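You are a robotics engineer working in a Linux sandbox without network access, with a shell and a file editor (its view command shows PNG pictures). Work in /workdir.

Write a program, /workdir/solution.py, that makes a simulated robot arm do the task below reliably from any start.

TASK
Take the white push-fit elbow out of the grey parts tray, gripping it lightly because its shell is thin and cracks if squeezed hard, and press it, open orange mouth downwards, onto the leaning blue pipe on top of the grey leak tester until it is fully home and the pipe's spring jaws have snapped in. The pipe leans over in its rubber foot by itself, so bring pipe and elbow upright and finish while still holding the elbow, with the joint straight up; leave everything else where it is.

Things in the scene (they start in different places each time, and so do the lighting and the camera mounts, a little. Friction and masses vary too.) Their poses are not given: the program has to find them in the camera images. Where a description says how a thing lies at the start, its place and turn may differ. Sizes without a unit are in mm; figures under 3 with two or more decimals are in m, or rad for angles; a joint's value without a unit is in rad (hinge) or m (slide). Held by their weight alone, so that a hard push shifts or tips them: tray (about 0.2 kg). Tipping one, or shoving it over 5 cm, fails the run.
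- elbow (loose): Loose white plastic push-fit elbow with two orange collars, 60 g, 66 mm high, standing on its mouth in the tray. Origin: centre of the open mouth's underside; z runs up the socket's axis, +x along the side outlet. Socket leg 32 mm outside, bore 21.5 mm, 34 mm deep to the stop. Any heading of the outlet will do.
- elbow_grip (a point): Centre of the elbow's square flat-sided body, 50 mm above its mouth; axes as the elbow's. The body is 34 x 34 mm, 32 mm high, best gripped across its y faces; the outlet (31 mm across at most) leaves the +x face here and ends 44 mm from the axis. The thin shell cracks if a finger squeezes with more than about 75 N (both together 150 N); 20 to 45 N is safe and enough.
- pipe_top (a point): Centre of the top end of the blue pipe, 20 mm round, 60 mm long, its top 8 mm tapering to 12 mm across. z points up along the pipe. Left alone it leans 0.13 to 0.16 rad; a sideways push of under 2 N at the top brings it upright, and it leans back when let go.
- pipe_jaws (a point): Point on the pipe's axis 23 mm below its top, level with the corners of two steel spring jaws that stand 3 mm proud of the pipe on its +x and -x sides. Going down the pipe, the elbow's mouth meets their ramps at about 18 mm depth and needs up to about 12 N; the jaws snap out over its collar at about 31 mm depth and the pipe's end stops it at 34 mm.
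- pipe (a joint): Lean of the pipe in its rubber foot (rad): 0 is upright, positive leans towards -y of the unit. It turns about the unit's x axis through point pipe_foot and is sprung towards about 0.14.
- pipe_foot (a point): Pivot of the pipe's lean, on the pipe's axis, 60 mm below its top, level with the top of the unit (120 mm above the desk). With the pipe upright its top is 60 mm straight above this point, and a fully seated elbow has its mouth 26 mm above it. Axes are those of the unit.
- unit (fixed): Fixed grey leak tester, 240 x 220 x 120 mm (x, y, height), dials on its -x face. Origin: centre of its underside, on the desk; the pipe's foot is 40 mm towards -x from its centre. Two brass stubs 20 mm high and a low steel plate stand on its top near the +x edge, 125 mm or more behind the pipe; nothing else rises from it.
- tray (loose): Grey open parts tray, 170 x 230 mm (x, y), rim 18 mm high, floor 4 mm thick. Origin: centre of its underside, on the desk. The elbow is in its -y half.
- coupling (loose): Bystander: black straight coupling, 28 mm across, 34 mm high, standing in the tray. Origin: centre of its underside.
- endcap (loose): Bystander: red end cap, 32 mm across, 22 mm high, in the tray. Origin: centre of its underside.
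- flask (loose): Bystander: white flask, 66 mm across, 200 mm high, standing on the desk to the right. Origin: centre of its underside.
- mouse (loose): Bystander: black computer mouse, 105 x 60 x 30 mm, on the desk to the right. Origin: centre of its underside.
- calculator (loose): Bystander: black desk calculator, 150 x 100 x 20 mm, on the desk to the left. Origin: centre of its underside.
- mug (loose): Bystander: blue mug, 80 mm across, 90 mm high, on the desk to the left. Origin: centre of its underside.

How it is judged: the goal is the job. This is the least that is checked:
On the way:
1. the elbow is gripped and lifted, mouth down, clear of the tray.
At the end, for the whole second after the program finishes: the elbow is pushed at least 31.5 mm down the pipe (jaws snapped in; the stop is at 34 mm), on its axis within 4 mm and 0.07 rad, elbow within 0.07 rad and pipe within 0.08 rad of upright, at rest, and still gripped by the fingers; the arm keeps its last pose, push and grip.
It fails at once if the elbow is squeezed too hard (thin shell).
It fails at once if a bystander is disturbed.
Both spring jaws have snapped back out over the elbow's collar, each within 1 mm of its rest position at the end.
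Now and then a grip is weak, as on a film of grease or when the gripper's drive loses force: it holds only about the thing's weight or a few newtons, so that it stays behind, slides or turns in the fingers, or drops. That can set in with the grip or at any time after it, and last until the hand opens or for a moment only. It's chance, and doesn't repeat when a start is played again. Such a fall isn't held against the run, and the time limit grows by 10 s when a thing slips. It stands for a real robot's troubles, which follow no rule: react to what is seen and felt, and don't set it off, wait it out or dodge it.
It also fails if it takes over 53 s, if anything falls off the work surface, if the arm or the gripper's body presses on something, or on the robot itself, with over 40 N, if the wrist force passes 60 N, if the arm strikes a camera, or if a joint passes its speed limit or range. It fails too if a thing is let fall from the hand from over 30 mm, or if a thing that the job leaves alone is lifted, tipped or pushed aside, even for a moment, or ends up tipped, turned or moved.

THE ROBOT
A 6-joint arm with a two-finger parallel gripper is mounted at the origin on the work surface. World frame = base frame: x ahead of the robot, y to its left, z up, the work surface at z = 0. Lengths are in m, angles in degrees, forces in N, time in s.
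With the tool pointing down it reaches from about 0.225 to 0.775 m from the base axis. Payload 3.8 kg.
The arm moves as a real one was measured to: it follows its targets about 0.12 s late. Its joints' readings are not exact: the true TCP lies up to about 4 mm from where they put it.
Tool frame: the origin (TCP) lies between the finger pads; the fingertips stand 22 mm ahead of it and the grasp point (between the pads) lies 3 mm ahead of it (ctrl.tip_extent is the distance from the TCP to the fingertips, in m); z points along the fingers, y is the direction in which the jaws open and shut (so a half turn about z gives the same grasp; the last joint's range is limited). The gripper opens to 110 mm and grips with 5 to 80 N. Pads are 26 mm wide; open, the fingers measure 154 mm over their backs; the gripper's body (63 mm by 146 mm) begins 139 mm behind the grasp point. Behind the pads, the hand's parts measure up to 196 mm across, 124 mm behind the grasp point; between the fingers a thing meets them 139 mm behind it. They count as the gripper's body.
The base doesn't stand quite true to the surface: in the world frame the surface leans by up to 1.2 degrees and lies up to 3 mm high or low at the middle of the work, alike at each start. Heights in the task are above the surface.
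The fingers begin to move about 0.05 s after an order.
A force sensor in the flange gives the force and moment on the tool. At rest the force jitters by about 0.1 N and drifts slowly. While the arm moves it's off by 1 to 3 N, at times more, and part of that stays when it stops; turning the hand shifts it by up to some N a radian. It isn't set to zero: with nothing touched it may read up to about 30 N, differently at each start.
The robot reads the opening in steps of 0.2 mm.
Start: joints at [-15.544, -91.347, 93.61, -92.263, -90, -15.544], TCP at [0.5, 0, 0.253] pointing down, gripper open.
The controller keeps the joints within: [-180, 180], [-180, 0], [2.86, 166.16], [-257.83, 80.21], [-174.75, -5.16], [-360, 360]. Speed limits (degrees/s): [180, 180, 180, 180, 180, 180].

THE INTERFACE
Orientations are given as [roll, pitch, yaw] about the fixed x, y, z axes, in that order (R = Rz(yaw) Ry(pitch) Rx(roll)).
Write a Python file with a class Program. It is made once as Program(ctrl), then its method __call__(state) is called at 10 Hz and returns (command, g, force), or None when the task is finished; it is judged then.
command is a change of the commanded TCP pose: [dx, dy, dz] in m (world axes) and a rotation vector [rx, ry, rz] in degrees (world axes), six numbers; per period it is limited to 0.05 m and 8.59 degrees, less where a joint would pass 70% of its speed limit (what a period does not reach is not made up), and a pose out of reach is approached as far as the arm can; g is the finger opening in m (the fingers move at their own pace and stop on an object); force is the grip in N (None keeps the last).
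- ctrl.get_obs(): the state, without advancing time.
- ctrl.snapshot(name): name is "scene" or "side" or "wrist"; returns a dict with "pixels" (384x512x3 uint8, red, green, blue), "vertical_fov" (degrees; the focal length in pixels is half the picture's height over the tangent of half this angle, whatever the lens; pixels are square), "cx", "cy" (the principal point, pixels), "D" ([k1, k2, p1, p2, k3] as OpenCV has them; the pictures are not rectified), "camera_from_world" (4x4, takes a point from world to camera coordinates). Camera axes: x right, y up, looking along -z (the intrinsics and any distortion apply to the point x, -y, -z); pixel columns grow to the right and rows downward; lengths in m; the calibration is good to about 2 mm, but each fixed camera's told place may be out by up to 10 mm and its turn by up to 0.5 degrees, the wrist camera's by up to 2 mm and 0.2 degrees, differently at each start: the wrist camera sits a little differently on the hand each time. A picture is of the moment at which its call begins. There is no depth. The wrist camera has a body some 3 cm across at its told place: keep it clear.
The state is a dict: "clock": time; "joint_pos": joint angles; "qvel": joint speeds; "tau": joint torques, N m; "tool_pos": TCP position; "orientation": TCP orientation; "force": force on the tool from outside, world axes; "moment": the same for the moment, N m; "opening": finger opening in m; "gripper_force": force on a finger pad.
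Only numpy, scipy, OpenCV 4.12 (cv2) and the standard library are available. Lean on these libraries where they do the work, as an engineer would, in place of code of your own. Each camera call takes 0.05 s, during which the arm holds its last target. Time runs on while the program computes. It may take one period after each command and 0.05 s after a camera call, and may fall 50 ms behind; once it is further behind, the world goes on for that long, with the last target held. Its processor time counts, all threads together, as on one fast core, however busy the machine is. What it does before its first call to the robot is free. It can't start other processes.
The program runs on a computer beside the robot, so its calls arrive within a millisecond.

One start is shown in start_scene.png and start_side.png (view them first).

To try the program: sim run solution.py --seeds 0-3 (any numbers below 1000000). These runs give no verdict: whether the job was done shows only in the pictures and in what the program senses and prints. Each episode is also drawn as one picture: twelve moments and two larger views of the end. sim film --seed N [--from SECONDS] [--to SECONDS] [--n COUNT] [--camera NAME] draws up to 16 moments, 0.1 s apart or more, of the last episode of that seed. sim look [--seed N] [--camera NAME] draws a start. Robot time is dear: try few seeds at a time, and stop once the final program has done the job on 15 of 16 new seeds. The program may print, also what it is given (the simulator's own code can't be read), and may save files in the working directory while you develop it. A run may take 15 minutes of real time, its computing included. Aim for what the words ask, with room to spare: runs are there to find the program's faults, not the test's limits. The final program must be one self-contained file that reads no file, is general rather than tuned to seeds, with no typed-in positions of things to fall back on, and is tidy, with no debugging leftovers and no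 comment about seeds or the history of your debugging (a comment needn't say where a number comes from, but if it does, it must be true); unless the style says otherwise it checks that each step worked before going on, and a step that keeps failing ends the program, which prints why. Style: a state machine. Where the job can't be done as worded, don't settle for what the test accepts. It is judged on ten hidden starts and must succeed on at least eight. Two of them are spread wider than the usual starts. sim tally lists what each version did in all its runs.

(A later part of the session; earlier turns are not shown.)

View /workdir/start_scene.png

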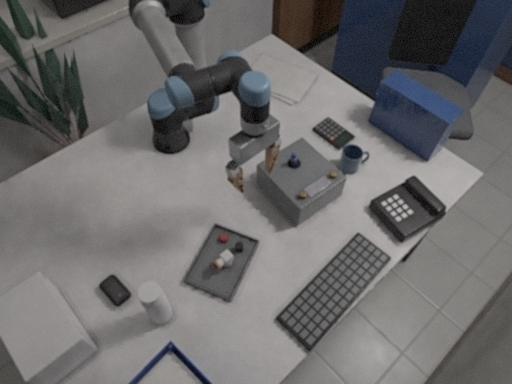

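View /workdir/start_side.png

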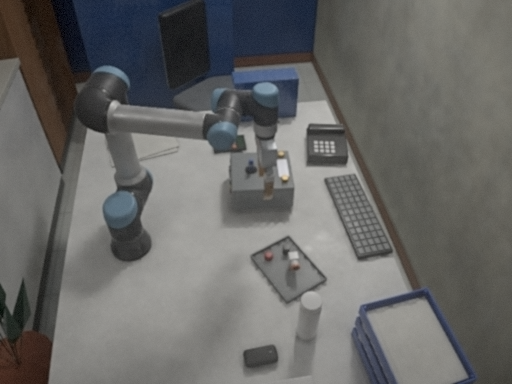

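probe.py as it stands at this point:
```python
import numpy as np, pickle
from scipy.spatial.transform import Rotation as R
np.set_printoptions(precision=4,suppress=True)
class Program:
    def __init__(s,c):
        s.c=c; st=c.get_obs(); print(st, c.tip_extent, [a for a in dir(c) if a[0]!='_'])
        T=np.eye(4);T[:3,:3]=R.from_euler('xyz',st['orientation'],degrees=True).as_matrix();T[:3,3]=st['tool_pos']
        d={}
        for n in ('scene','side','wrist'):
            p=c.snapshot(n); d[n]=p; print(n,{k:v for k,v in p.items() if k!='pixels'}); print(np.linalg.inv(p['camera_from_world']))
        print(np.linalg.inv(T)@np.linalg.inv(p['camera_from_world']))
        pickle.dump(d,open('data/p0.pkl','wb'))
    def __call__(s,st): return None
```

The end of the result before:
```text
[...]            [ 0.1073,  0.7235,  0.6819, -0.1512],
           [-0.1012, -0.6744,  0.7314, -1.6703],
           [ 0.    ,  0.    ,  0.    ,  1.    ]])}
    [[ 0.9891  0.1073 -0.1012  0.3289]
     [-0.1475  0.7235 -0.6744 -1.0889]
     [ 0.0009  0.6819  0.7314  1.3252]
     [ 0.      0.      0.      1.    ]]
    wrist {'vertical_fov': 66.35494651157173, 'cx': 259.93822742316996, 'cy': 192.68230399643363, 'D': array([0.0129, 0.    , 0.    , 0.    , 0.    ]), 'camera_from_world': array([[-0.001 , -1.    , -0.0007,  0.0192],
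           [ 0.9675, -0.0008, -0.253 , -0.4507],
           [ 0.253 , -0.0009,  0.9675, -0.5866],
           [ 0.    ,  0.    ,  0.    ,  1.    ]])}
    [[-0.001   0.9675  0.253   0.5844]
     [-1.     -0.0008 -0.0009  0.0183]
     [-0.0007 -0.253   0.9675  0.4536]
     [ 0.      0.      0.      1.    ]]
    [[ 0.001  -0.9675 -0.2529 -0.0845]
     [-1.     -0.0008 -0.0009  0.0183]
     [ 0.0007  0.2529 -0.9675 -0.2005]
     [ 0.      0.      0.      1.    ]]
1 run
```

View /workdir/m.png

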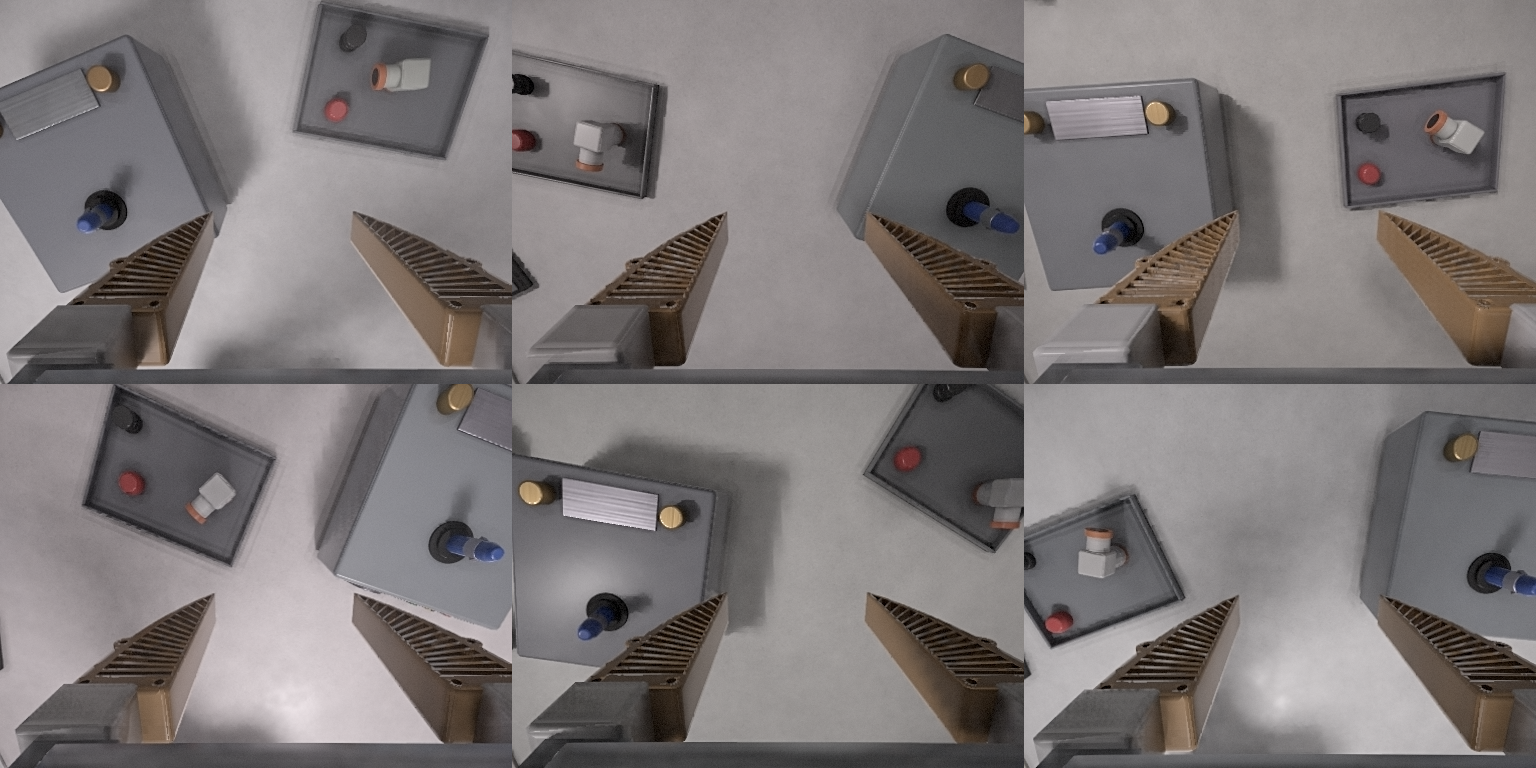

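```bash
cd /workdir; python3 -c "
import cv2,numpy as np
def s(i,pts):
    im=cv2.imread(f'pics/look_{i}.png'); h=cv2.cvtColor(cv2.blur(im,(3,3)),cv2.COLOR_BGR2HSV)
    print(i,{k:h[y,x].tolist() for k,(x,y) in pts.items()})
s(1,dict(col=(82,134),red=(54,192),brass=(477,39),pipe=(497,194),foot=(447,180),fing=(400,260),body=(99,162),unit=(420,140),desk=(260,100),tray=(130,190)))
s(8,dict(col=(384,76),red=(337,109),brass=(101,78),pipe=(88,222),foot=(118,210),fing=(400,270),body=(415,72),unit=(100,150),desk=(260,100),tray=(400,120)))
s(12,dict(col=(492,140),red=(395,75),brass=(158,133),pipe=(78,245),foot=(108,228),fing=(400,270),body=(495,105),unit=(150,180),desk=(300,100),tray=(430,100)))
s(13,dict(col=(73,148),red=(35,238),brass=(436,62),pipe=(500,200),foot=(452,190),fing=(400,270),body=(70,180),unit=(400,150),desk=(250,100),tray=(100,210)))
"
cat > probe.py <<'E'
import numpy as np, pickle, cv2, time, os
from scipy.spatial.transform import Rotation as R
np.set_printoptions(precision=4,suppress=True)
def down(yaw): return R.from_euler('xyz',[180,0,180+yaw],degrees=True)
def back(p,uv,z):
    f=192/np.tan(np.radians(p['vertical_fov']/2)); T=np.linalg.inv(p['camera_from_world'])
    d=T[:3,:3]@np.array([(uv[0]-p['cx'])/f,-(uv[1]-p['cy'])/f,-1]); return T[:3,3]+d*(z-T[2,3])/d[2]
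class Program:
    def __init__(s,c):
        s.c=c; st=c.get_obs(); s.p=st['tool_pos'].copy(); s.r=R.from_euler('xyz',st['orientation'],degrees=True); s.g=s.run(); s.d=[]; s.o=0.11
        s.id=len(os.listdir('data'))
    def move(s,p,r):
        p=np.array(p); dr=(r*s.r.inv()).as_rotvec(); dp=p-s.p
        n=int(max(np.linalg.norm(dp)/0.025,np.linalg.norm(dr)/0.09,4))+1
        k=np.diff((1-np.cos(np.linspace(0,np.pi,n+1)))/2)
        for a in k: yield np.r_[dp*a,np.degrees(dr*a)]
        s.p=p;s.r=r
        for i in range(4):
            yield np.zeros(6)
        print(round(s.st['clock'],2),'err',(s.st['tool_pos']-p)*1000,s.st['force'])
    def snap(s,tag,n='wrist'):
        p=s.c.snapshot(n); p['tag']=tag; p['st']=s.st; s.d.append(p); return p
    def run(s):
        yield from s.move([.42,0,.42],down(0))
        p=s.snap('survey'); s.snap('scene','scene'); s.snap('side','side')
        h=cv2.cvtColor(cv2.GaussianBlur(p['pixels'],(3,3),0),cv2.COLOR_RGB2HSV)
        def best(m,z):
            n,l,a,c=cv2.connectedComponentsWithStats(m.astype('u1')); o=[]
            for i in range(1,n):
                w=back(p,c[i],z)
                if 8<a[i,4]<500 and .3<w[0]<.68 and abs(w[1])<.36 and c[i][1]<215: o.append((a[i,4],w))
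            print(o); return max(o,key=lambda t:t[0])[1] if o else None
        P=best(cv2.inRange(h,(105,130,70),(120,255,255)),.16); E=best(cv2.inRange(h,(5,90,60),(11,255,255)),.055)
        if P is not None:
            for d,y in (((0,.07,.05),0),((0,-.07,.05),0),((-.08,0,.05),0),((0,0,.09),0)):
                yield from s.move(np.r_[P[:2],.18]+d,down(y)); s.snap('pipe')
        if E is not None:
            yield from s.move(np.r_[E[:2],.25],down(0)); s.snap('elbow')
            for d,y in (((-.05,.04,.17),0),((-.05,-.04,.17),0),((0,0,.12),0)):
                yield from s.move(np.r_[E[:2],0]+d,down(y)); s.snap('elbow')
        pickle.dump(s.d,open(f'data/a_{int(s.d[0]["cx"]*1000)}.pkl','wb')); print(int(s.d[0]["cx"]*1000))
    def __call__(s,st):
        s.st=st; c=next(s.g,None)
        return None if c is None else (c,0.08,None)
E
sim run probe.py --seeds 0-2; ls data
```

```text
1 {'col': [9, 106, 118], 'red': [179, 82, 161], 'brass': [17, 108, 92], 'pipe': [113, 141, 105], 'foot': [0, 9, 29], 'fing': [14, 90, 110], 'body': [174, 8, 170], 'unit': [130, 8, 99], 'desk': [9, 12, 149], 'tray': [150, 4, 127]}
8 {'col': [8, 98, 154], 'red': [0, 107, 158], 'brass': [16, 104, 133], 'pipe': [114, 128, 102], 'foot': [120, 20, 13], 'fing': [13, 72, 127], 'body': [18, 9, 146], 'unit': [125, 12, 124], 'desk': [168, 7, 178], 'tray': [135, 10, 105]}
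12 {'col': [6, 98, 128], 'red': [0, 140, 111], 'brass': [18, 98, 190], 'pipe': [114, 144, 62], 'foot': [0, 28, 9], 'fing': [14, 83, 102], 'body': [165, 5, 93], 'unit': [130, 7, 114], 'desk': [6, 8, 156], 'tray': [150, 4, 72]}
13 {'col': [9, 94, 136], 'red': [0, 124, 150], 'brass': [18, 102, 122], 'pipe': [114, 131, 76], 'foot': [150, 14, 18], 'fing': [13, 60, 98], 'body': [0, 6, 163], 'unit': [120, 9, 112], 'desk': [170, 5, 146], 'tray': [120, 9, 114]}
seed 0: ran (12.45 s)
  peaks (forces smoothed over 0.04 s; joint_speed as a share of its limit): {'wrist_N': 2.19, 'joint_speed': 0.27}
  printed:
    1.2 err [0.0381 0.0221 0.0036] [  5.8379  10.3954 -17.4923]
    [(np.int32(30), array([ 0.5118, -0.1934,  0.16  ])), (np.int32(31), array([ 0.5115, -0.2177,  0.16  ]))]
    [(np.int32(38), array([0.5656, 0.2541, 0.055 ]))]
    2.85 err [0.0202 0.0057 0.0346] [  5.1165  10.226  -17.065 ]
    3.9 err [-0.0039  0.0076  0.0052] [  5.2133  10.1317 -17.4972]
    4.85 err [ 0.0326 -0.0021  0.041 ] [  5.1986   9.8686 -17.2258]
    5.8 err [-0.0033  0.0079 -0.0572] [  4.911   10.2507 -17.4242]
    8.25 err [ 0.0051 -0.0001 -0.0011] [  5.3084   9.9494 -16.6695]
    9.2 err [ 0.0148 -0.0079  0.0156] [  4.8914   9.6637 -16.9381]
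    10.15 err [0.0337 0.0061 0.0322] [  5.069   10.2368 -16.7833]
    11.1 err [ 0.0149 -0.0239  0.0151] [  5.0681   9.9934 -17.1199]
    259938
seed 1: ran (7.25 s)
  peaks (forces smoothed over 0.04 s; joint_speed as a share of its limit): {'wrist_N': 2.13, 'joint_speed': 0.32}
  printed:
    1.2 err [ 0.0067 -0.0097 -0.0039] [ 1.4842 -9.4183 -4.3548]
    []
    [(np.int32(59), array([ 0.634 , -0.1328,  0.055 ]))]
    3.05 err [-0.0154 -0.0052 -0.0089] [ 1.1235 -9.2792 -4.3135]
    4.0 err [-0.0293 -0.007   0.0111] [ 1.5418 -9.0444 -4.416 ]
    4.95 err [0.0195 0.0062 0.036 ] [ 1.7377 -9.3007 -4.0832]
    5.9 err [-0.0428  0.011  -0.0028] [ 1.1992 -9.7498 -3.9863]
    259938
seed 2: ran (12.25 s)
  peaks (forces smoothed over 0.04 s; joint_speed as a share of its limit): {'wrist_N': 2.2, 'joint_speed': 0.27}
  printed:
    1.2 err [ 0.0143 -0.0183  0.0085] [ -0.5331  -4.0089 -14.3855]
    [(np.int32(21), array([ 0.4828, -0.1958,  0.16  ])), (np.int32(13), array([ 0.4788, -0.2187,  0.16  ]))]
    [(np.int32(26), array([0.5194, 0.2621, 0.055 ]))]
    2.75 err [-0.0053 -0.0154 -0.0074] [ -0.2036  -3.5043 -14.771 ]
    3.8 err [-0.0004 -0.0027  0.0012] [ -0.1644  -3.705  -14.0388]
    4.75 err [ 0.0225 -0.0278  0.0655] [ -0.1734  -3.7878 -14.2649]
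    5.7 err [ 0.0014  0.0086 -0.0136] [ -0.6956  -3.8581 -14.3487]
    8.05 err [ 0.0356 -0.0329  0.0347] [ -0.4051  -4.1189 -14.6666]
    9.0 err [ 0.0021 -0.0225  0.0282] [  0.326   -4.0759 -14.5527]
    9.95 err [-0.0024  0.0095  0.035 ] [ -0.4885  -3.2668 -14.8519]
    10.9 err [-0.0181  0.0001 -0.0065] [ -0.0665  -3.8816 -14.3815]
    259938
seed 0 drawn, picture: /workdir/pics/film_4_0.png
seed 1 drawn, picture: /workdir/pics/film_4_1.png
seed 2 drawn, picture: /workdir/pics/film_4_2.png
3 run
a_259938.pkl
p0.pkl
```

```bash
cd /workdir; cat > mont.py <<'E'
import pickle,sys,cv2,numpy as np
def mont(ims,n=3,out='m.png'):
    ims=list(ims)
    while len(ims)%n: ims.append(np.zeros_like(ims[0]))
    cv2.imwrite(out,np.vstack([np.hstack(ims[i:i+n]) for i in range(0,len(ims),n)])[...,::-1])
if __name__=='__main__':
    d=pickle.load(open(sys.argv[1],'rb')); mont([p['pixels'] for p in d if p['tag'] not in('scene','side')])
E
python3 mont.py data/a_259938.pkl
```

View /workdir/m.png

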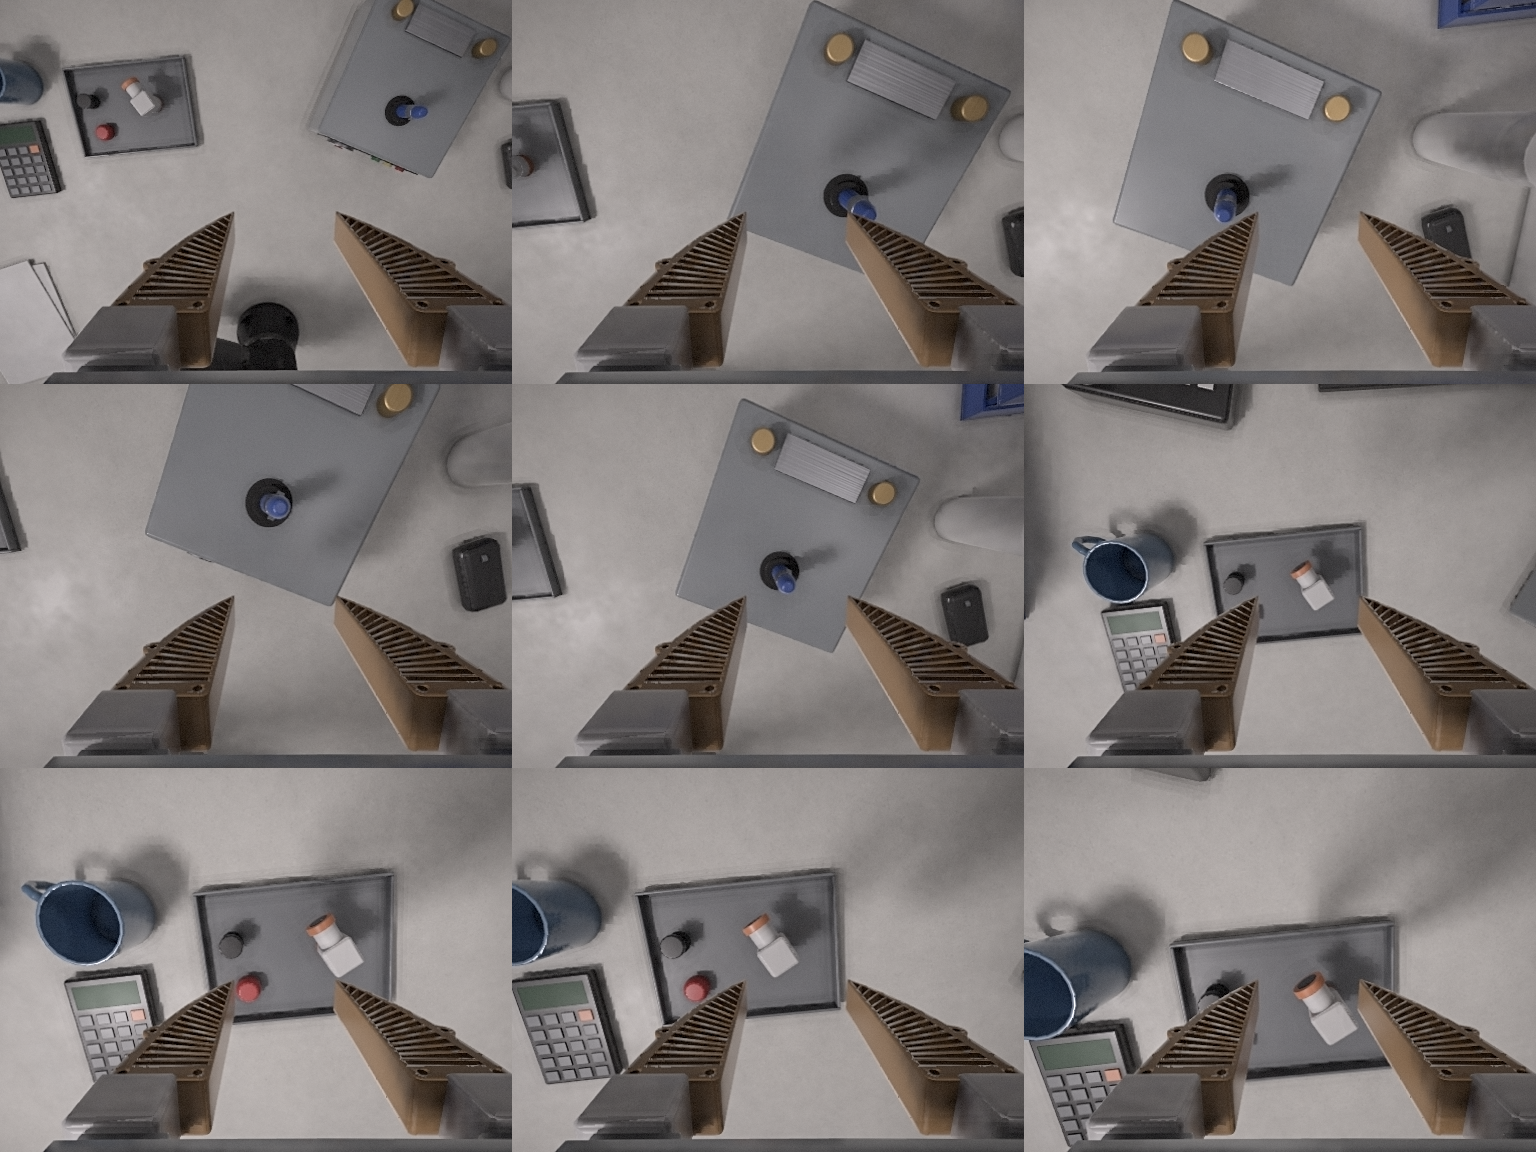

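```bash
cd /workdir; python3 -c "
from mont import *
d=[p['pixels'] for p in pickle.load(open('data/a_259938.pkl','rb')) if p['tag'] not in('scene','side')]
L=lambda i:cv2.imread(f'pics/look_{i}.png')[...,::-1]
def z(im,x,y): 
    im=cv2.copyMakeBorder(im,50,50,50,50,0); return cv2.resize(im[y+10:y+90,x+10:x+90],None,fx=5,fy=5,interpolation=cv2.INTER_CUBIC)
mont([z(d[1],338,200),z(d[2],203,198),z(d[3],272,120),z(L(1),475,185),z(L(11),468,160),z(L(9),470,210),z(d[8],300,240),z(L(1),100,152),z(L(9),88,143),z(L(8),400,75),z(L(10),430,132),z(L(13),80,168)],4)"
```

View /workdir/m.png

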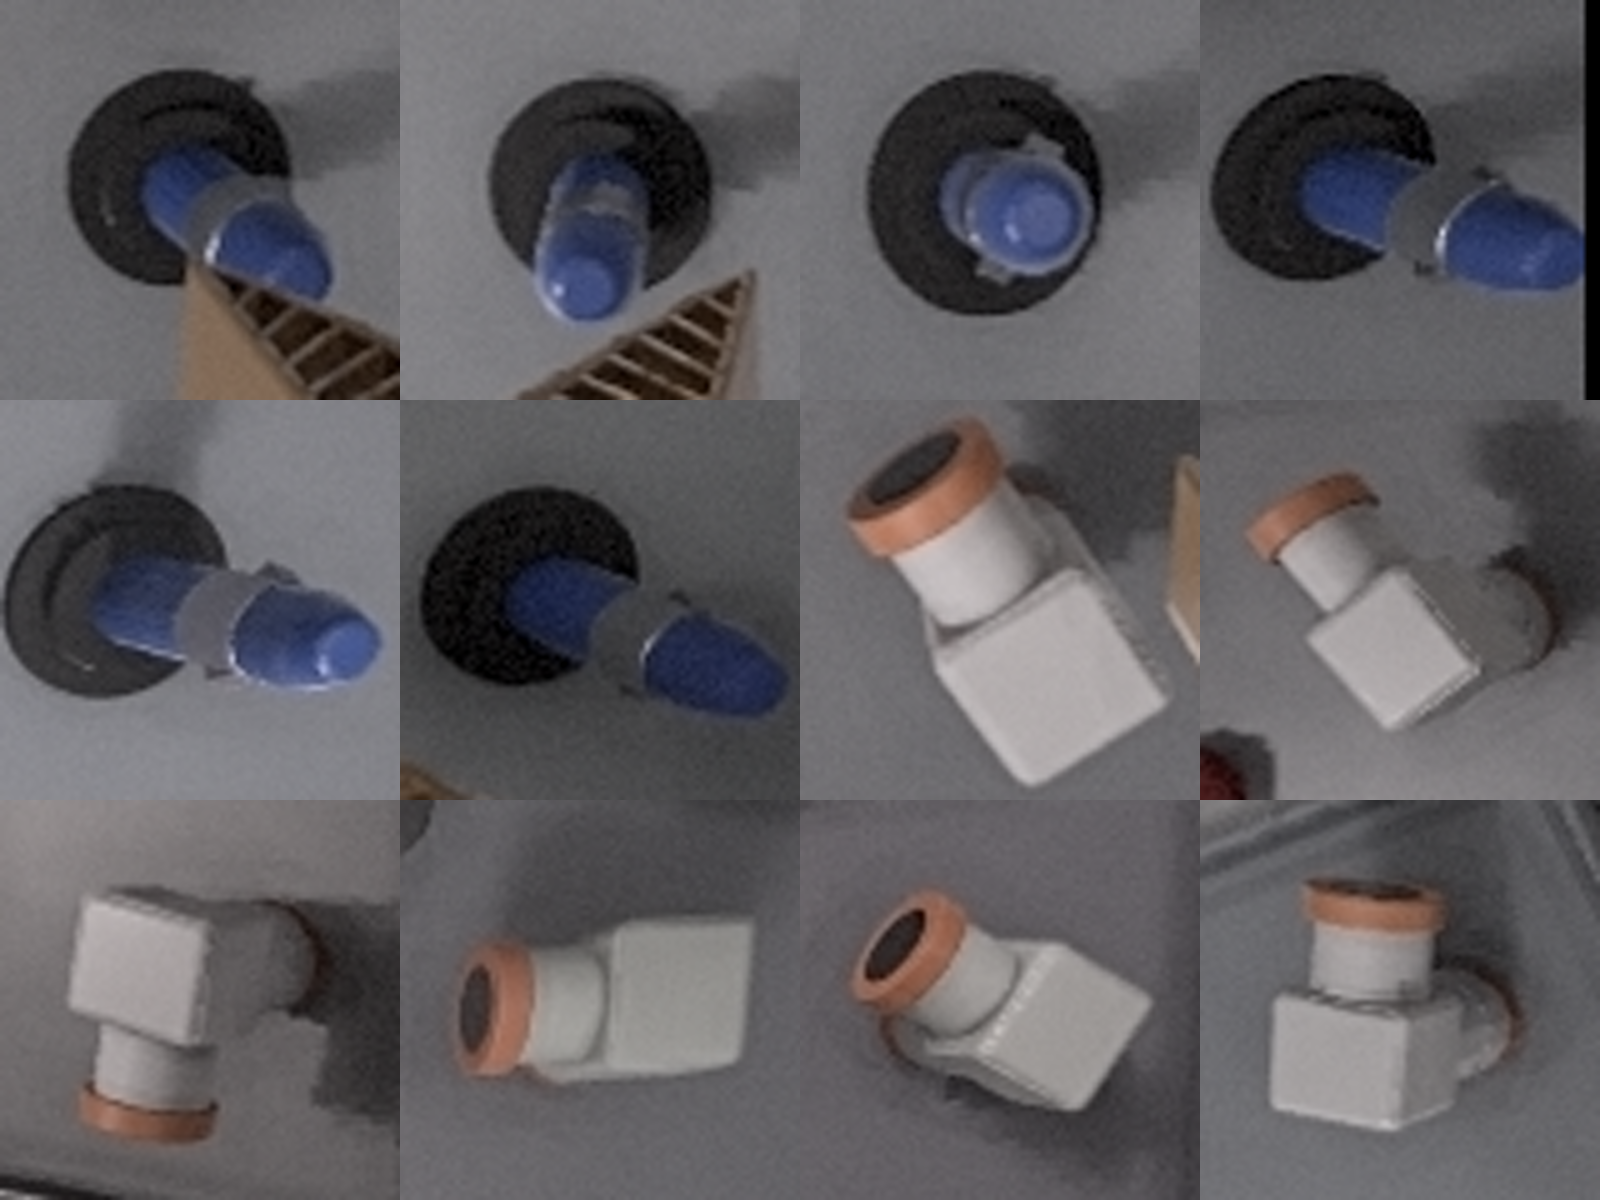

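```bash
cd /workdir; cat > vis.py <<'E'
import cv2
import numpy as np
from scipy.optimize import least_squares
from scipy.spatial import ConvexHull
from scipy.spatial.transform import Rotation

cv2.setNumThreads(1)
MM = 1e-3
UP = np.array([0.0, 0.0, 1.0])


# ---------------------------------------------------------------- poses (4x4)

def pose(pos=(0, 0, 0), rotvec=(0, 0, 0)):
    T = np.eye(4)
    T[:3, :3] = cv2.Rodrigues(np.array(rotvec, float))[0]
    T[:3, 3] = pos
    return T


def rotvec_of(T):
    return Rotation.from_matrix(T[:3, :3]).as_rotvec()


def apply(T, points):
    return np.asarray(points) @ T[:3, :3].T + T[:3, 3]


def shifted(T, offset):
    return pose(offset) @ T


def heading(vector):
    return np.arctan2(vector[1], vector[0])


def angle_between(a, b):
    return np.arctan2(np.linalg.norm(np.cross(a, b)), np.dot(a, b))


def tool_pose(state):
    turn = Rotation.from_euler("xyz", state["orientation"], degrees=True)
    return pose(state["tool_pos"], turn.as_rotvec())


inv = np.linalg.inv


# ---------------------------------------------------------------- shape models

# Colour weights under which a part is brighter than what surrounds it.
WHITE = np.array([1, 1, 1]) / 3
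BLACK = -WHITE
ORANGE = np.array([1.0, -0.3, -0.7])
BLUE = np.array([-0.7, -0.3, 1.0])


class Solid:
    """A convex part, given by corners in mm, with sample points on its edges.

    A solid without a colour only hides others."""

    def __init__(self, corners, colour=None, creases=False):
        self.corners = np.array(corners, float) * MM
        self.colour = colour
        hull = ConvexHull(self.corners)
        self.planes = np.unique(hull.equations.round(7), axis=0)
        rows = []
        for i, neighbours in enumerate(hull.neighbors if colour is not None else []):
            for k, j in enumerate(neighbours):
                n1, n2 = hull.equations[[i, j], :3]
                if j < i or n1 @ n2 > 0.9999:
                    continue
                a, b = self.corners[np.delete(hull.simplices[i], k)]
                length = np.linalg.norm(b - a)
                count = max(1, round(length / (3 * MM)))
                for s in (np.arange(count) + 0.5) / count:
                    rows.append([a + s * (b - a), (b - a) / length, n1, n2])
        self.samples = np.array(rows).reshape(-1, 4, 3)
        self.creases = creases

    def edges(self, eye):
        """Points, tangents, outward normals and on-the-outline flags of the edges facing eye."""
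        point, tangent, n1, n2 = self.samples.transpose(1, 0, 2)
        front1, front2 = (((eye - point) * n).sum(1) > 0 for n in (n1, n2))
        outline = front1 != front2
        keep = (front1 | front2) if self.creases else outline
        return point[keep], tangent[keep], (n1 + n2)[keep], outline[keep]

    def hides(self, eye, points):
        """Which of the points lie inside or behind this solid, seen from eye."""
        start = points @ self.planes[:, :3].T + self.planes[:, 3]
        slope = (eye - points) @ self.planes[:, :3].T + 1e-12
        crossing = -start / slope
        enter = np.where(slope < 0, crossing, 0).max(1, initial=0)
        leave = np.where(slope > 0, crossing, 1).min(1, initial=1)
        return enter < leave


def box(xs, ys, zs):
    return [(x, y, z) for x in xs for y in ys for z in zs]


def lathe(*rings):
    """Corners of a round part about z, from (z, radius) pairs."""
    angles = np.arange(24) * np.pi / 12
    return np.array([(r * np.cos(a), r * np.sin(a), z) for z, r in rings for a in angles])


def outlet(*rings):
    return lathe(*rings)[:, [2, 1, 0]] + (0, 0, 50)


ELBOW = [Solid(box((-16.6, 16.6), (-16.6, 16.6), (34, 65.7)), WHITE, creases=True),
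         Solid(outlet((16, 14), (37, 14)), WHITE),
         Solid(outlet((37, 15.5), (44, 15.5)), ORANGE),
         Solid(lathe((6, 16), (35, 16)), WHITE),
         Solid(lathe((0, 17), (6, 17)), ORANGE)]
FOOT = [Solid(lathe((0, 22), (3, 22)), BLACK)]
PIPE = [Solid(lathe((0, 10), (28, 10)), BLUE),
        Solid(lathe((28, 10.3), (40, 10.3))),
        Solid(lathe((40, 10), (52, 10), (60, 6)), BLUE)]
FINGER = Solid(box((-14, 14), (-0.5, 4), (24,)) + box((-16, 16), (-0.5, 45), (-90,)))


# ---------------------------------------------------------------- pictures

class View:
    """An undistorted, white-balanced picture and the camera that took it."""

    def __init__(self, shot, state):
        height = shot["pixels"].shape[0]
        self.focal = height / 2 / np.tan(np.radians(shot["vertical_fov"]) / 2)
        self.centre = np.array([shot["cx"], shot["cy"]])
        K = np.array([[self.focal, 0, shot["cx"]], [0, self.focal, shot["cy"]], [0, 0, 1]])
        image = cv2.undistort(shot["pixels"], K, np.asarray(shot["D"])).astype(np.float32)
        coarse = image[::8, ::8].reshape(-1, 3) + 1
        tint = np.median(coarse / coarse.mean(1, keepdims=True), axis=0)
        self.image = cv2.GaussianBlur(image / tint, (0, 0), 0.6)
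        self.from_world = np.diag([1, -1, -1, 1]) @ shot["camera_from_world"]
        self.to_world = inv(self.from_world)
        self.eye = self.to_world[:3, 3]
        self.tool = tool_pose(state)
        self.fingers = [(FINGER, self.tool @ pose(rotvec=(0, 0, turn)) @ pose((0, state["opening"] / 2, 0)))
                        for turn in (0, np.pi)]

    def project(self, points):
        local = apply(self.from_world, points)
        return self.centre + self.focal * local[..., :2] / local[..., 2:]

    def point_at(self, pixel, z):
        """The world point at height z that is seen at pixel."""
        ray = self.to_world[:3, :3] @ np.r_[(pixel - self.centre) / self.focal, 1]
        return self.eye + ray * (z - self.eye[2]) / ray[2]

    def hidden(self, points, placed):
        result = np.zeros(len(points), bool)
        for solid, T in placed:
            back = inv(T)
            result |= solid.hides(apply(back, self.eye), apply(back, points))
        return result

    def match_edges(self, placed, reach):
        """Search the picture, up to reach pixels either way, for each visible model edge.

        Returns per sample: solid index, point in that solid's frame, image normal,
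        pixel found, distance to it and its contrast (0..1)."""
        rows = []
        for index, (solid, T) in enumerate(placed):
            if solid.colour is None:
                continue
            local, tangent, outward, outline = solid.edges(apply(inv(T), self.eye))
            others = placed[:index] + placed[index + 1:] + self.fingers
            keep = ~self.hidden(apply(T, local + 0.2 * MM * outward), others)
            rows.append(np.c_[np.full(len(local), index), local, apply(T, local), tangent @ T[:3, :3].T,
                              outward @ T[:3, :3].T, np.tile(solid.colour, (len(local), 1)), outline][keep])
        rows = np.vstack(rows)
        pixel = self.project(rows[:, 4:7])
        inside = ((pixel > 4) & (pixel < np.array(self.image.shape[1::-1]) - 5)).all(1)
        rows, pixel = rows[inside], pixel[inside]
        if not len(rows):
            return np.zeros(0, int), np.zeros((0, 3)), pixel, pixel, np.zeros(0), np.zeros(0)
        index, local, world, tangent, outward, colour, outline = np.split(rows, [1, 4, 7, 10, 13, 16], axis=1)
        along = self.project(world + MM * tangent) - pixel
        normal = along[:, ::-1] * (1, -1) / (np.linalg.norm(along, axis=1, keepdims=True) + 1e-9)
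        normal *= np.sign(((self.project(world + MM * outward) - pixel) * normal).sum(1, keepdims=True))

        steps = np.arange(-reach - 1.5, reach + 1.6, 0.5)
        grid = (pixel[:, None] + steps[:, None] * normal[:, None]).astype(np.float32)
        colours = cv2.remap(self.image, grid, None, cv2.INTER_LINEAR, borderMode=cv2.BORDER_REPLICATE)
        profile = (colours * colour[:, None]).sum(2) / (colours.mean((1, 2))[:, None] + 15)
        drop = profile[:, :-4] - profile[:, 4:]
        drop = np.where(outline > 0, drop, np.abs(drop))
        steps = steps[2:-2]
        peaks = (drop[:, 1:-1] >= drop[:, :-2]) & (drop[:, 1:-1] >= drop[:, 2:])
        merit = peaks * np.sqrt(drop[:, 1:-1].clip(0)) * np.exp(-0.5 * (steps[1:-1] / reach) ** 2)
        best, each = merit.argmax(1) + 1, np.arange(len(merit))
        before, top, after = (drop[each, best + k] for k in (-1, 0, 1))
        offset = steps[best] + (0.25 * (before - after) / np.minimum(before - 2 * top + after, -1e-6)).clip(-0.5, 0.5)
        contrast = ((top - 0.02) / 0.12).clip(0, 1) * (merit.max(1) > 0)
        return index[:, 0].astype(int), local, normal, pixel + offset[:, None] * normal, offset, contrast


def agreement(views, placed, tolerance=1.0):
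    """Share of the model's visible edges that the pictures show within tolerance pixels."""
    found = [view.match_edges(placed, 2 * tolerance) for view in views]
    good = np.concatenate([contrast * np.exp(-0.5 * (offset / tolerance) ** 2) for *_, offset, contrast in found])
    return good.sum() / (len(good) + 10)


def fit(views, place, start, spread, reaches=(5, 3, 2, 1.5)):
    """Adjust parameters, within about spread of start, until place(parameters) matches the pictures."""
    start, spread = np.array(start, float), np.array(spread, float)
    scaled = np.zeros(len(start))
    for reach in reaches:
        placed = place(start + scaled * spread)
        matches = [view.match_edges(placed, reach) for view in views]

        def residuals(x):
            frames = np.array([T for _, T in place(start + x * spread)])
            result = []
            for view, (index, local, normal, found, _, contrast) in zip(views, matches):
                world = np.einsum("nij,nj->ni", frames[index, :3, :3], local) + frames[index, :3, 3]
                miss = ((view.project(world) - found) * normal).sum(1) * 4 / reach
                result.append(np.sqrt(contrast) * np.sign(miss) * np.sqrt(np.log1p(miss ** 2)))
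            return np.concatenate(result + [x])

        scaled = least_squares(residuals, scaled, method="lm", ftol=1e-3, xtol=1e-3, max_nfev=8 * (len(start) + 1)).x
    return start + scaled * spread


def place_elbow(T):
    return [(solid, T) for solid in ELBOW]


def place_pipe(parameters):
    """parameters: foot position, and the lean as a rotation vector's x and y."""
    foot, lean = parameters[:3], np.r_[parameters[3:], 0]
    unit, pipe = pose(foot), pose(foot, lean)
    return [(solid, unit) for solid in FOOT] + [(solid, pipe) for solid in PIPE]
E
cat > dbg.py <<'E'
from vis import *
from mont import *
np.set_printoptions(precision=4,suppress=True,linewidth=150)
def draw(v,placed,half=40,k=5):
    idx,local,n,found,off,c=v.match_edges(placed,2)
    pix=found-off[:,None]*n
    cen=(pix.mean(0) if len(pix) else v.centre).astype(int)
    im=cv2.copyMakeBorder(v.image.clip(0,255).astype('u1'),half,half,half,half,0)[cen[1]:cen[1]+2*half,cen[0]:cen[0]+2*half]
    im=cv2.resize(im,None,fx=k,fy=k,interpolation=cv2.INTER_CUBIC)
    for p,f,w in zip(pix,found,c):
        t=lambda p:tuple((((p-cen+half)+.5)*k-.5).round().astype(int).tolist())
        cv2.circle(im,t(p),1,(0,255,0),-1)
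        if w>.3: cv2.circle(im,t(f),1,(255,0,255),-1)
    return im
E
cat > t1.py <<'E'
from dbg import *
import time
d=pickle.load(open('data/a_259938.pkl','rb'))
for p in d:
    if p['tag'] in('pipe','elbow'): print((inv(tool_pose(p['st']))@inv(p['camera_from_world']))[:3,3]*1000)
P=[View(p,p['st']) for p in d if p['tag']=='pipe']; E=[View(p,p['st']) for p in d if p['tag']=='elbow']
f=P[2].point_at(np.array([269,118.]),.122)
t=time.time()
x=fit(P,place_pipe,np.r_[f,.12,-.06],[.01,.01,.01,.1,.1],(8,5,3,2,1.5)); print(x,agreement(P,place_pipe(x)),time.time()-t)
ims=[draw(v,place_pipe(x)) for v in P]
f=E[2].point_at(np.array([267,190.]),.07); f[2]=.004
pl=lambda x:place_elbow(pose(x[:3],np.r_[x[3:5],0])@pose(rotvec=(0,0,x[5])))
x=fit(E,pl,np.r_[f,0,0,.5],[.01,.01,.01,.02,.02,.2],(8,5,3,2,1.5)); print(x,agreement(E,pl(x)))
ims+=[draw(v,pl(x)) for v in E]
im=E[3].image.astype('u1')
for s,T in E[3].fingers: cv2.polylines(im,[cv2.convexHull(E[3].project(apply(T,s.corners)).astype('i4'))],1,(0,255,0))
ims.append(cv2.resize(im[-384:,90:474],(400,400)))
mont(ims,4)
E
python3 t1.py
```

View /workdir/m.png

```text
[ -84.4373   18.2921 -200.4525]
[ -84.4559   18.3024 -200.4686]
[ -84.4484   18.2932 -200.4802]
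[ -84.4373   18.3034 -200.5246]
[ -84.448    18.2973 -200.4885]
[ -84.4365   18.3082 -200.497 ]
[ -84.4404   18.2937 -200.4651]
[ -84.4294   18.3197 -200.4587]
[ 0.5151 -0.2069  0.1233  0.1404 -0.0727] 0.5396063183868708 0.04985213279724121
[ 0.5267  0.2261  0.0055 -0.0055 -0.0318  0.609 ] 0.6549225274417114
```

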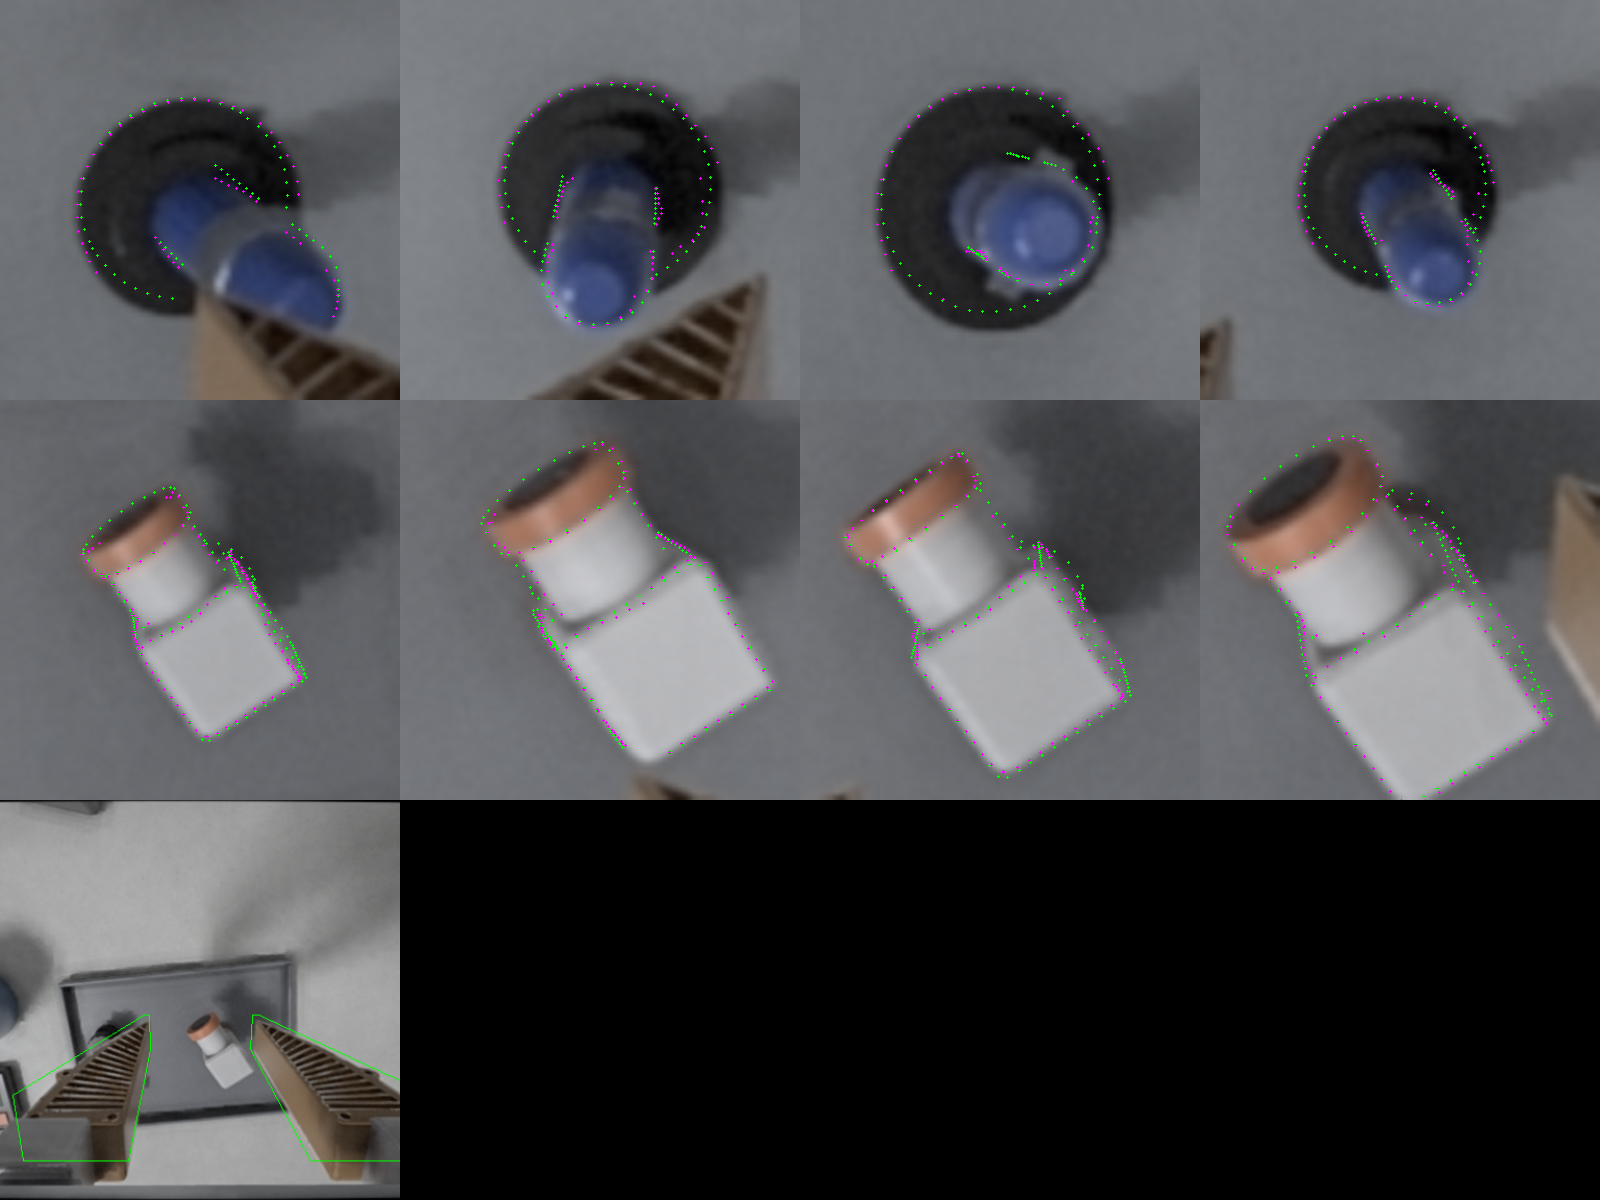

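```bash
cd /workdir; sed -i 's/FOOT = .*/FOOT = [Solid(lathe((0, 24), (3, 24)), BLACK)]/; s/box((-16.6, 16.6), (-16.6, 16.6), (34, 65.7))/box((-17, 17), (-17, 17), (34, 66))/' vis.py
cat >> vis.py <<'E'


# ---------------------------------------------------------------- finding things

UNIT_TOP = 120 * MM
TRAY_FLOOR = 4 * MM
PIPE_LENGTH = 60 * MM
PIPE_LEAN = 0.145
COLLARS = np.array([(41, 0, 50), (0, 0, 3)]) * MM
STANDING = np.eye(4)


def blobs(view, hue, z, area_mm2):
    """Pixel centres of the coloured patches of a plausible size, fingers left out."""
    hsv = cv2.cvtColor(view.image.clip(0, 255).astype(np.uint8), cv2.COLOR_RGB2HSV)
    mask = cv2.inRange(hsv, (hue[0], 60, 30), (hue[1], 255, 255))
    for solid, T in view.fingers:
        cv2.fillConvexPoly(mask, cv2.convexHull(view.project(apply(T, solid.corners)).astype(np.int32)), 0)
    _, _, stats, centres = cv2.connectedComponentsWithStats(mask)
    area = stats[:, cv2.CC_STAT_AREA] * ((view.eye[2] - z) / view.focal / MM) ** 2
    keep = (area > area_mm2[0]) & (area < area_mm2[1]) & (stats[:, cv2.CC_STAT_AREA] >= 6)
    return centres[keep][np.argsort(-area[keep])]


def within_reach(point):
    return point[0] > 0.1 and 0.22 < np.hypot(*point[:2]) < 0.8


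def fit_pipe(views, guess, height_spread=5 * MM):
    found = fit(views, place_pipe, guess, [10 * MM, 10 * MM, height_spread, 0.1, 0.1])
    return agreement(views, place_pipe(found)), found


def search_pipe(view):
    """Best (agreement, pipe parameters) among the blue patches of one picture."""
    guesses = []
    for pixel in blobs(view, (104, 124), UNIT_TOP, (40, 2000))[:8]:
        for height in np.array([15, 32, 50]) * MM:
            point = view.point_at(pixel, UNIT_TOP + height)
            for yaw in np.arange(6) * np.pi / 3 if within_reach(point) else []:
                lean = PIPE_LEAN * np.array([np.cos(yaw), np.sin(yaw), 0])
                guess = np.r_[point - apply(pose(rotvec=lean), height * UP), lean[:2]]
                guesses.append((agreement([view], place_pipe(guess), 2.0), guess))
    guesses.sort(key=lambda item: -item[0])
    return max((fit_pipe([view], guess, MM) for _, guess in guesses[:4]), key=lambda item: item[0], default=(0, None))


def fit_elbow(views, guess, frame, spread, reaches=(5, 3, 2, 1.5)):
    """Refine the elbow's pose; spread is in shifts along and turns about the axes of frame."""
    pivot = frame.copy()
    pivot[:3, 3] = apply(guess, GRIP_POINT)
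    rest = inv(pivot) @ guess

    def moved(x):
        return pivot @ pose(x[:3], x[3:]) @ rest

    found = moved(fit(views, lambda x: place_elbow(moved(x)), np.zeros(6), spread, reaches))
    return agreement(views, place_elbow(found)), found


GRIP_POINT = np.array([0, 0, 50]) * MM


def search_elbow(view, floors, attitudes):
    """Best (agreement, pose) of an elbow resting in one of the attitudes at one of the floor heights."""
    guesses = []
    for floor in floors:
        for pixel in blobs(view, (5, 12), floor + 30 * MM, (60, 1400))[:6]:
            for attitude in attitudes:
                for collar in apply(attitude, COLLARS):
                    point = view.point_at(pixel, floor + collar[2] + 5 * MM) - 5 * MM * UP
                    if collar[2] < 10 * MM or not within_reach(point):
                        continue
                    for yaw in np.arange(20) * np.pi / 10:
                        guess = pose(point, yaw * UP) @ pose(-collar) @ attitude
                        guesses.append((agreement([view], place_elbow(guess), 2.0), guess))
    guesses.sort(key=lambda item: -item[0])
    spread = [8 * MM, 8 * MM, MM, 0.005, 0.005, 0.3]
    return max((fit_elbow([view], guess, np.eye(4), spread) for _, guess in guesses[:6]),
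               key=lambda item: item[0], default=(0, None))
E
cat > t2.py <<'E'
from dbg import *
import time
d=pickle.load(open('data/a_259938.pkl','rb'))
s0=pickle.load(open('data/p0.pkl','rb'))['wrist']; st=dict(tool_pos=[.5,0,.253],orientation=[180,0,180],opening=.11)
V=[View(d[0],d[0]['st'])]+[View(dict(s0,pixels=cv2.imread(f'pics/look_{i}.png')[...,::-1].copy()),st) for i in (1,8,9,10,11,12,13)]
a=[];b=[]
for v in V:
    t=time.time(); s,x=search_pipe(v); t1=time.time(); s2,T=search_elbow(v,[.004],[STANDING]); print(round(s,2),x,round(s2,2),T is not None and T[:3,3],round(t1-t,2),round(time.time()-t1,2))
    if x is not None:a.append(draw(v,place_pipe(x)))
    if T is not None:b.append(draw(v,place_elbow(T)))
mont(a+b,4)
E
python3 t2.py
```

View /workdir/m.png

```text
0.76 [ 0.5124 -0.2088  0.1203  0.1089 -0.0493] 0.46 [0.4298 0.4874 0.0036] 0.08 0.17
0.73 [ 0.5123 -0.2091  0.1213  0.1414 -0.0479] 0.33 [0.5261 0.2331 0.0039] 0.09 0.15
0.7 [0.4775 0.1997 0.1224 0.1261 0.0512] 0.66 [ 0.6344 -0.171   0.002 ] 0.09 0.14
0.76 [ 0.4803 -0.2102  0.1213  0.116  -0.0412] 0.31 [0.5584 0.2564 0.0039] 0.09 0.14
0.72 [0.456  0.211  0.1226 0.14   0.0061] 0.64 [ 0.5579 -0.2158  0.0019] 0.08 0.14
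0.77 [ 0.5379 -0.1955  0.1207  0.129  -0.0484] 0.58 [0.5948 0.0738 0.0027] 0.09 0.14
0.68 [ 0.455   0.2155  0.122   0.1387 -0.0244] 0.55 [ 0.5923 -0.2912  0.0034] 0.08 0.17
0.77 [ 0.5022 -0.2168  0.1215  0.163  -0.0143] 0.57 [0.5016 0.2772 0.0013] 0.08 0.15
```

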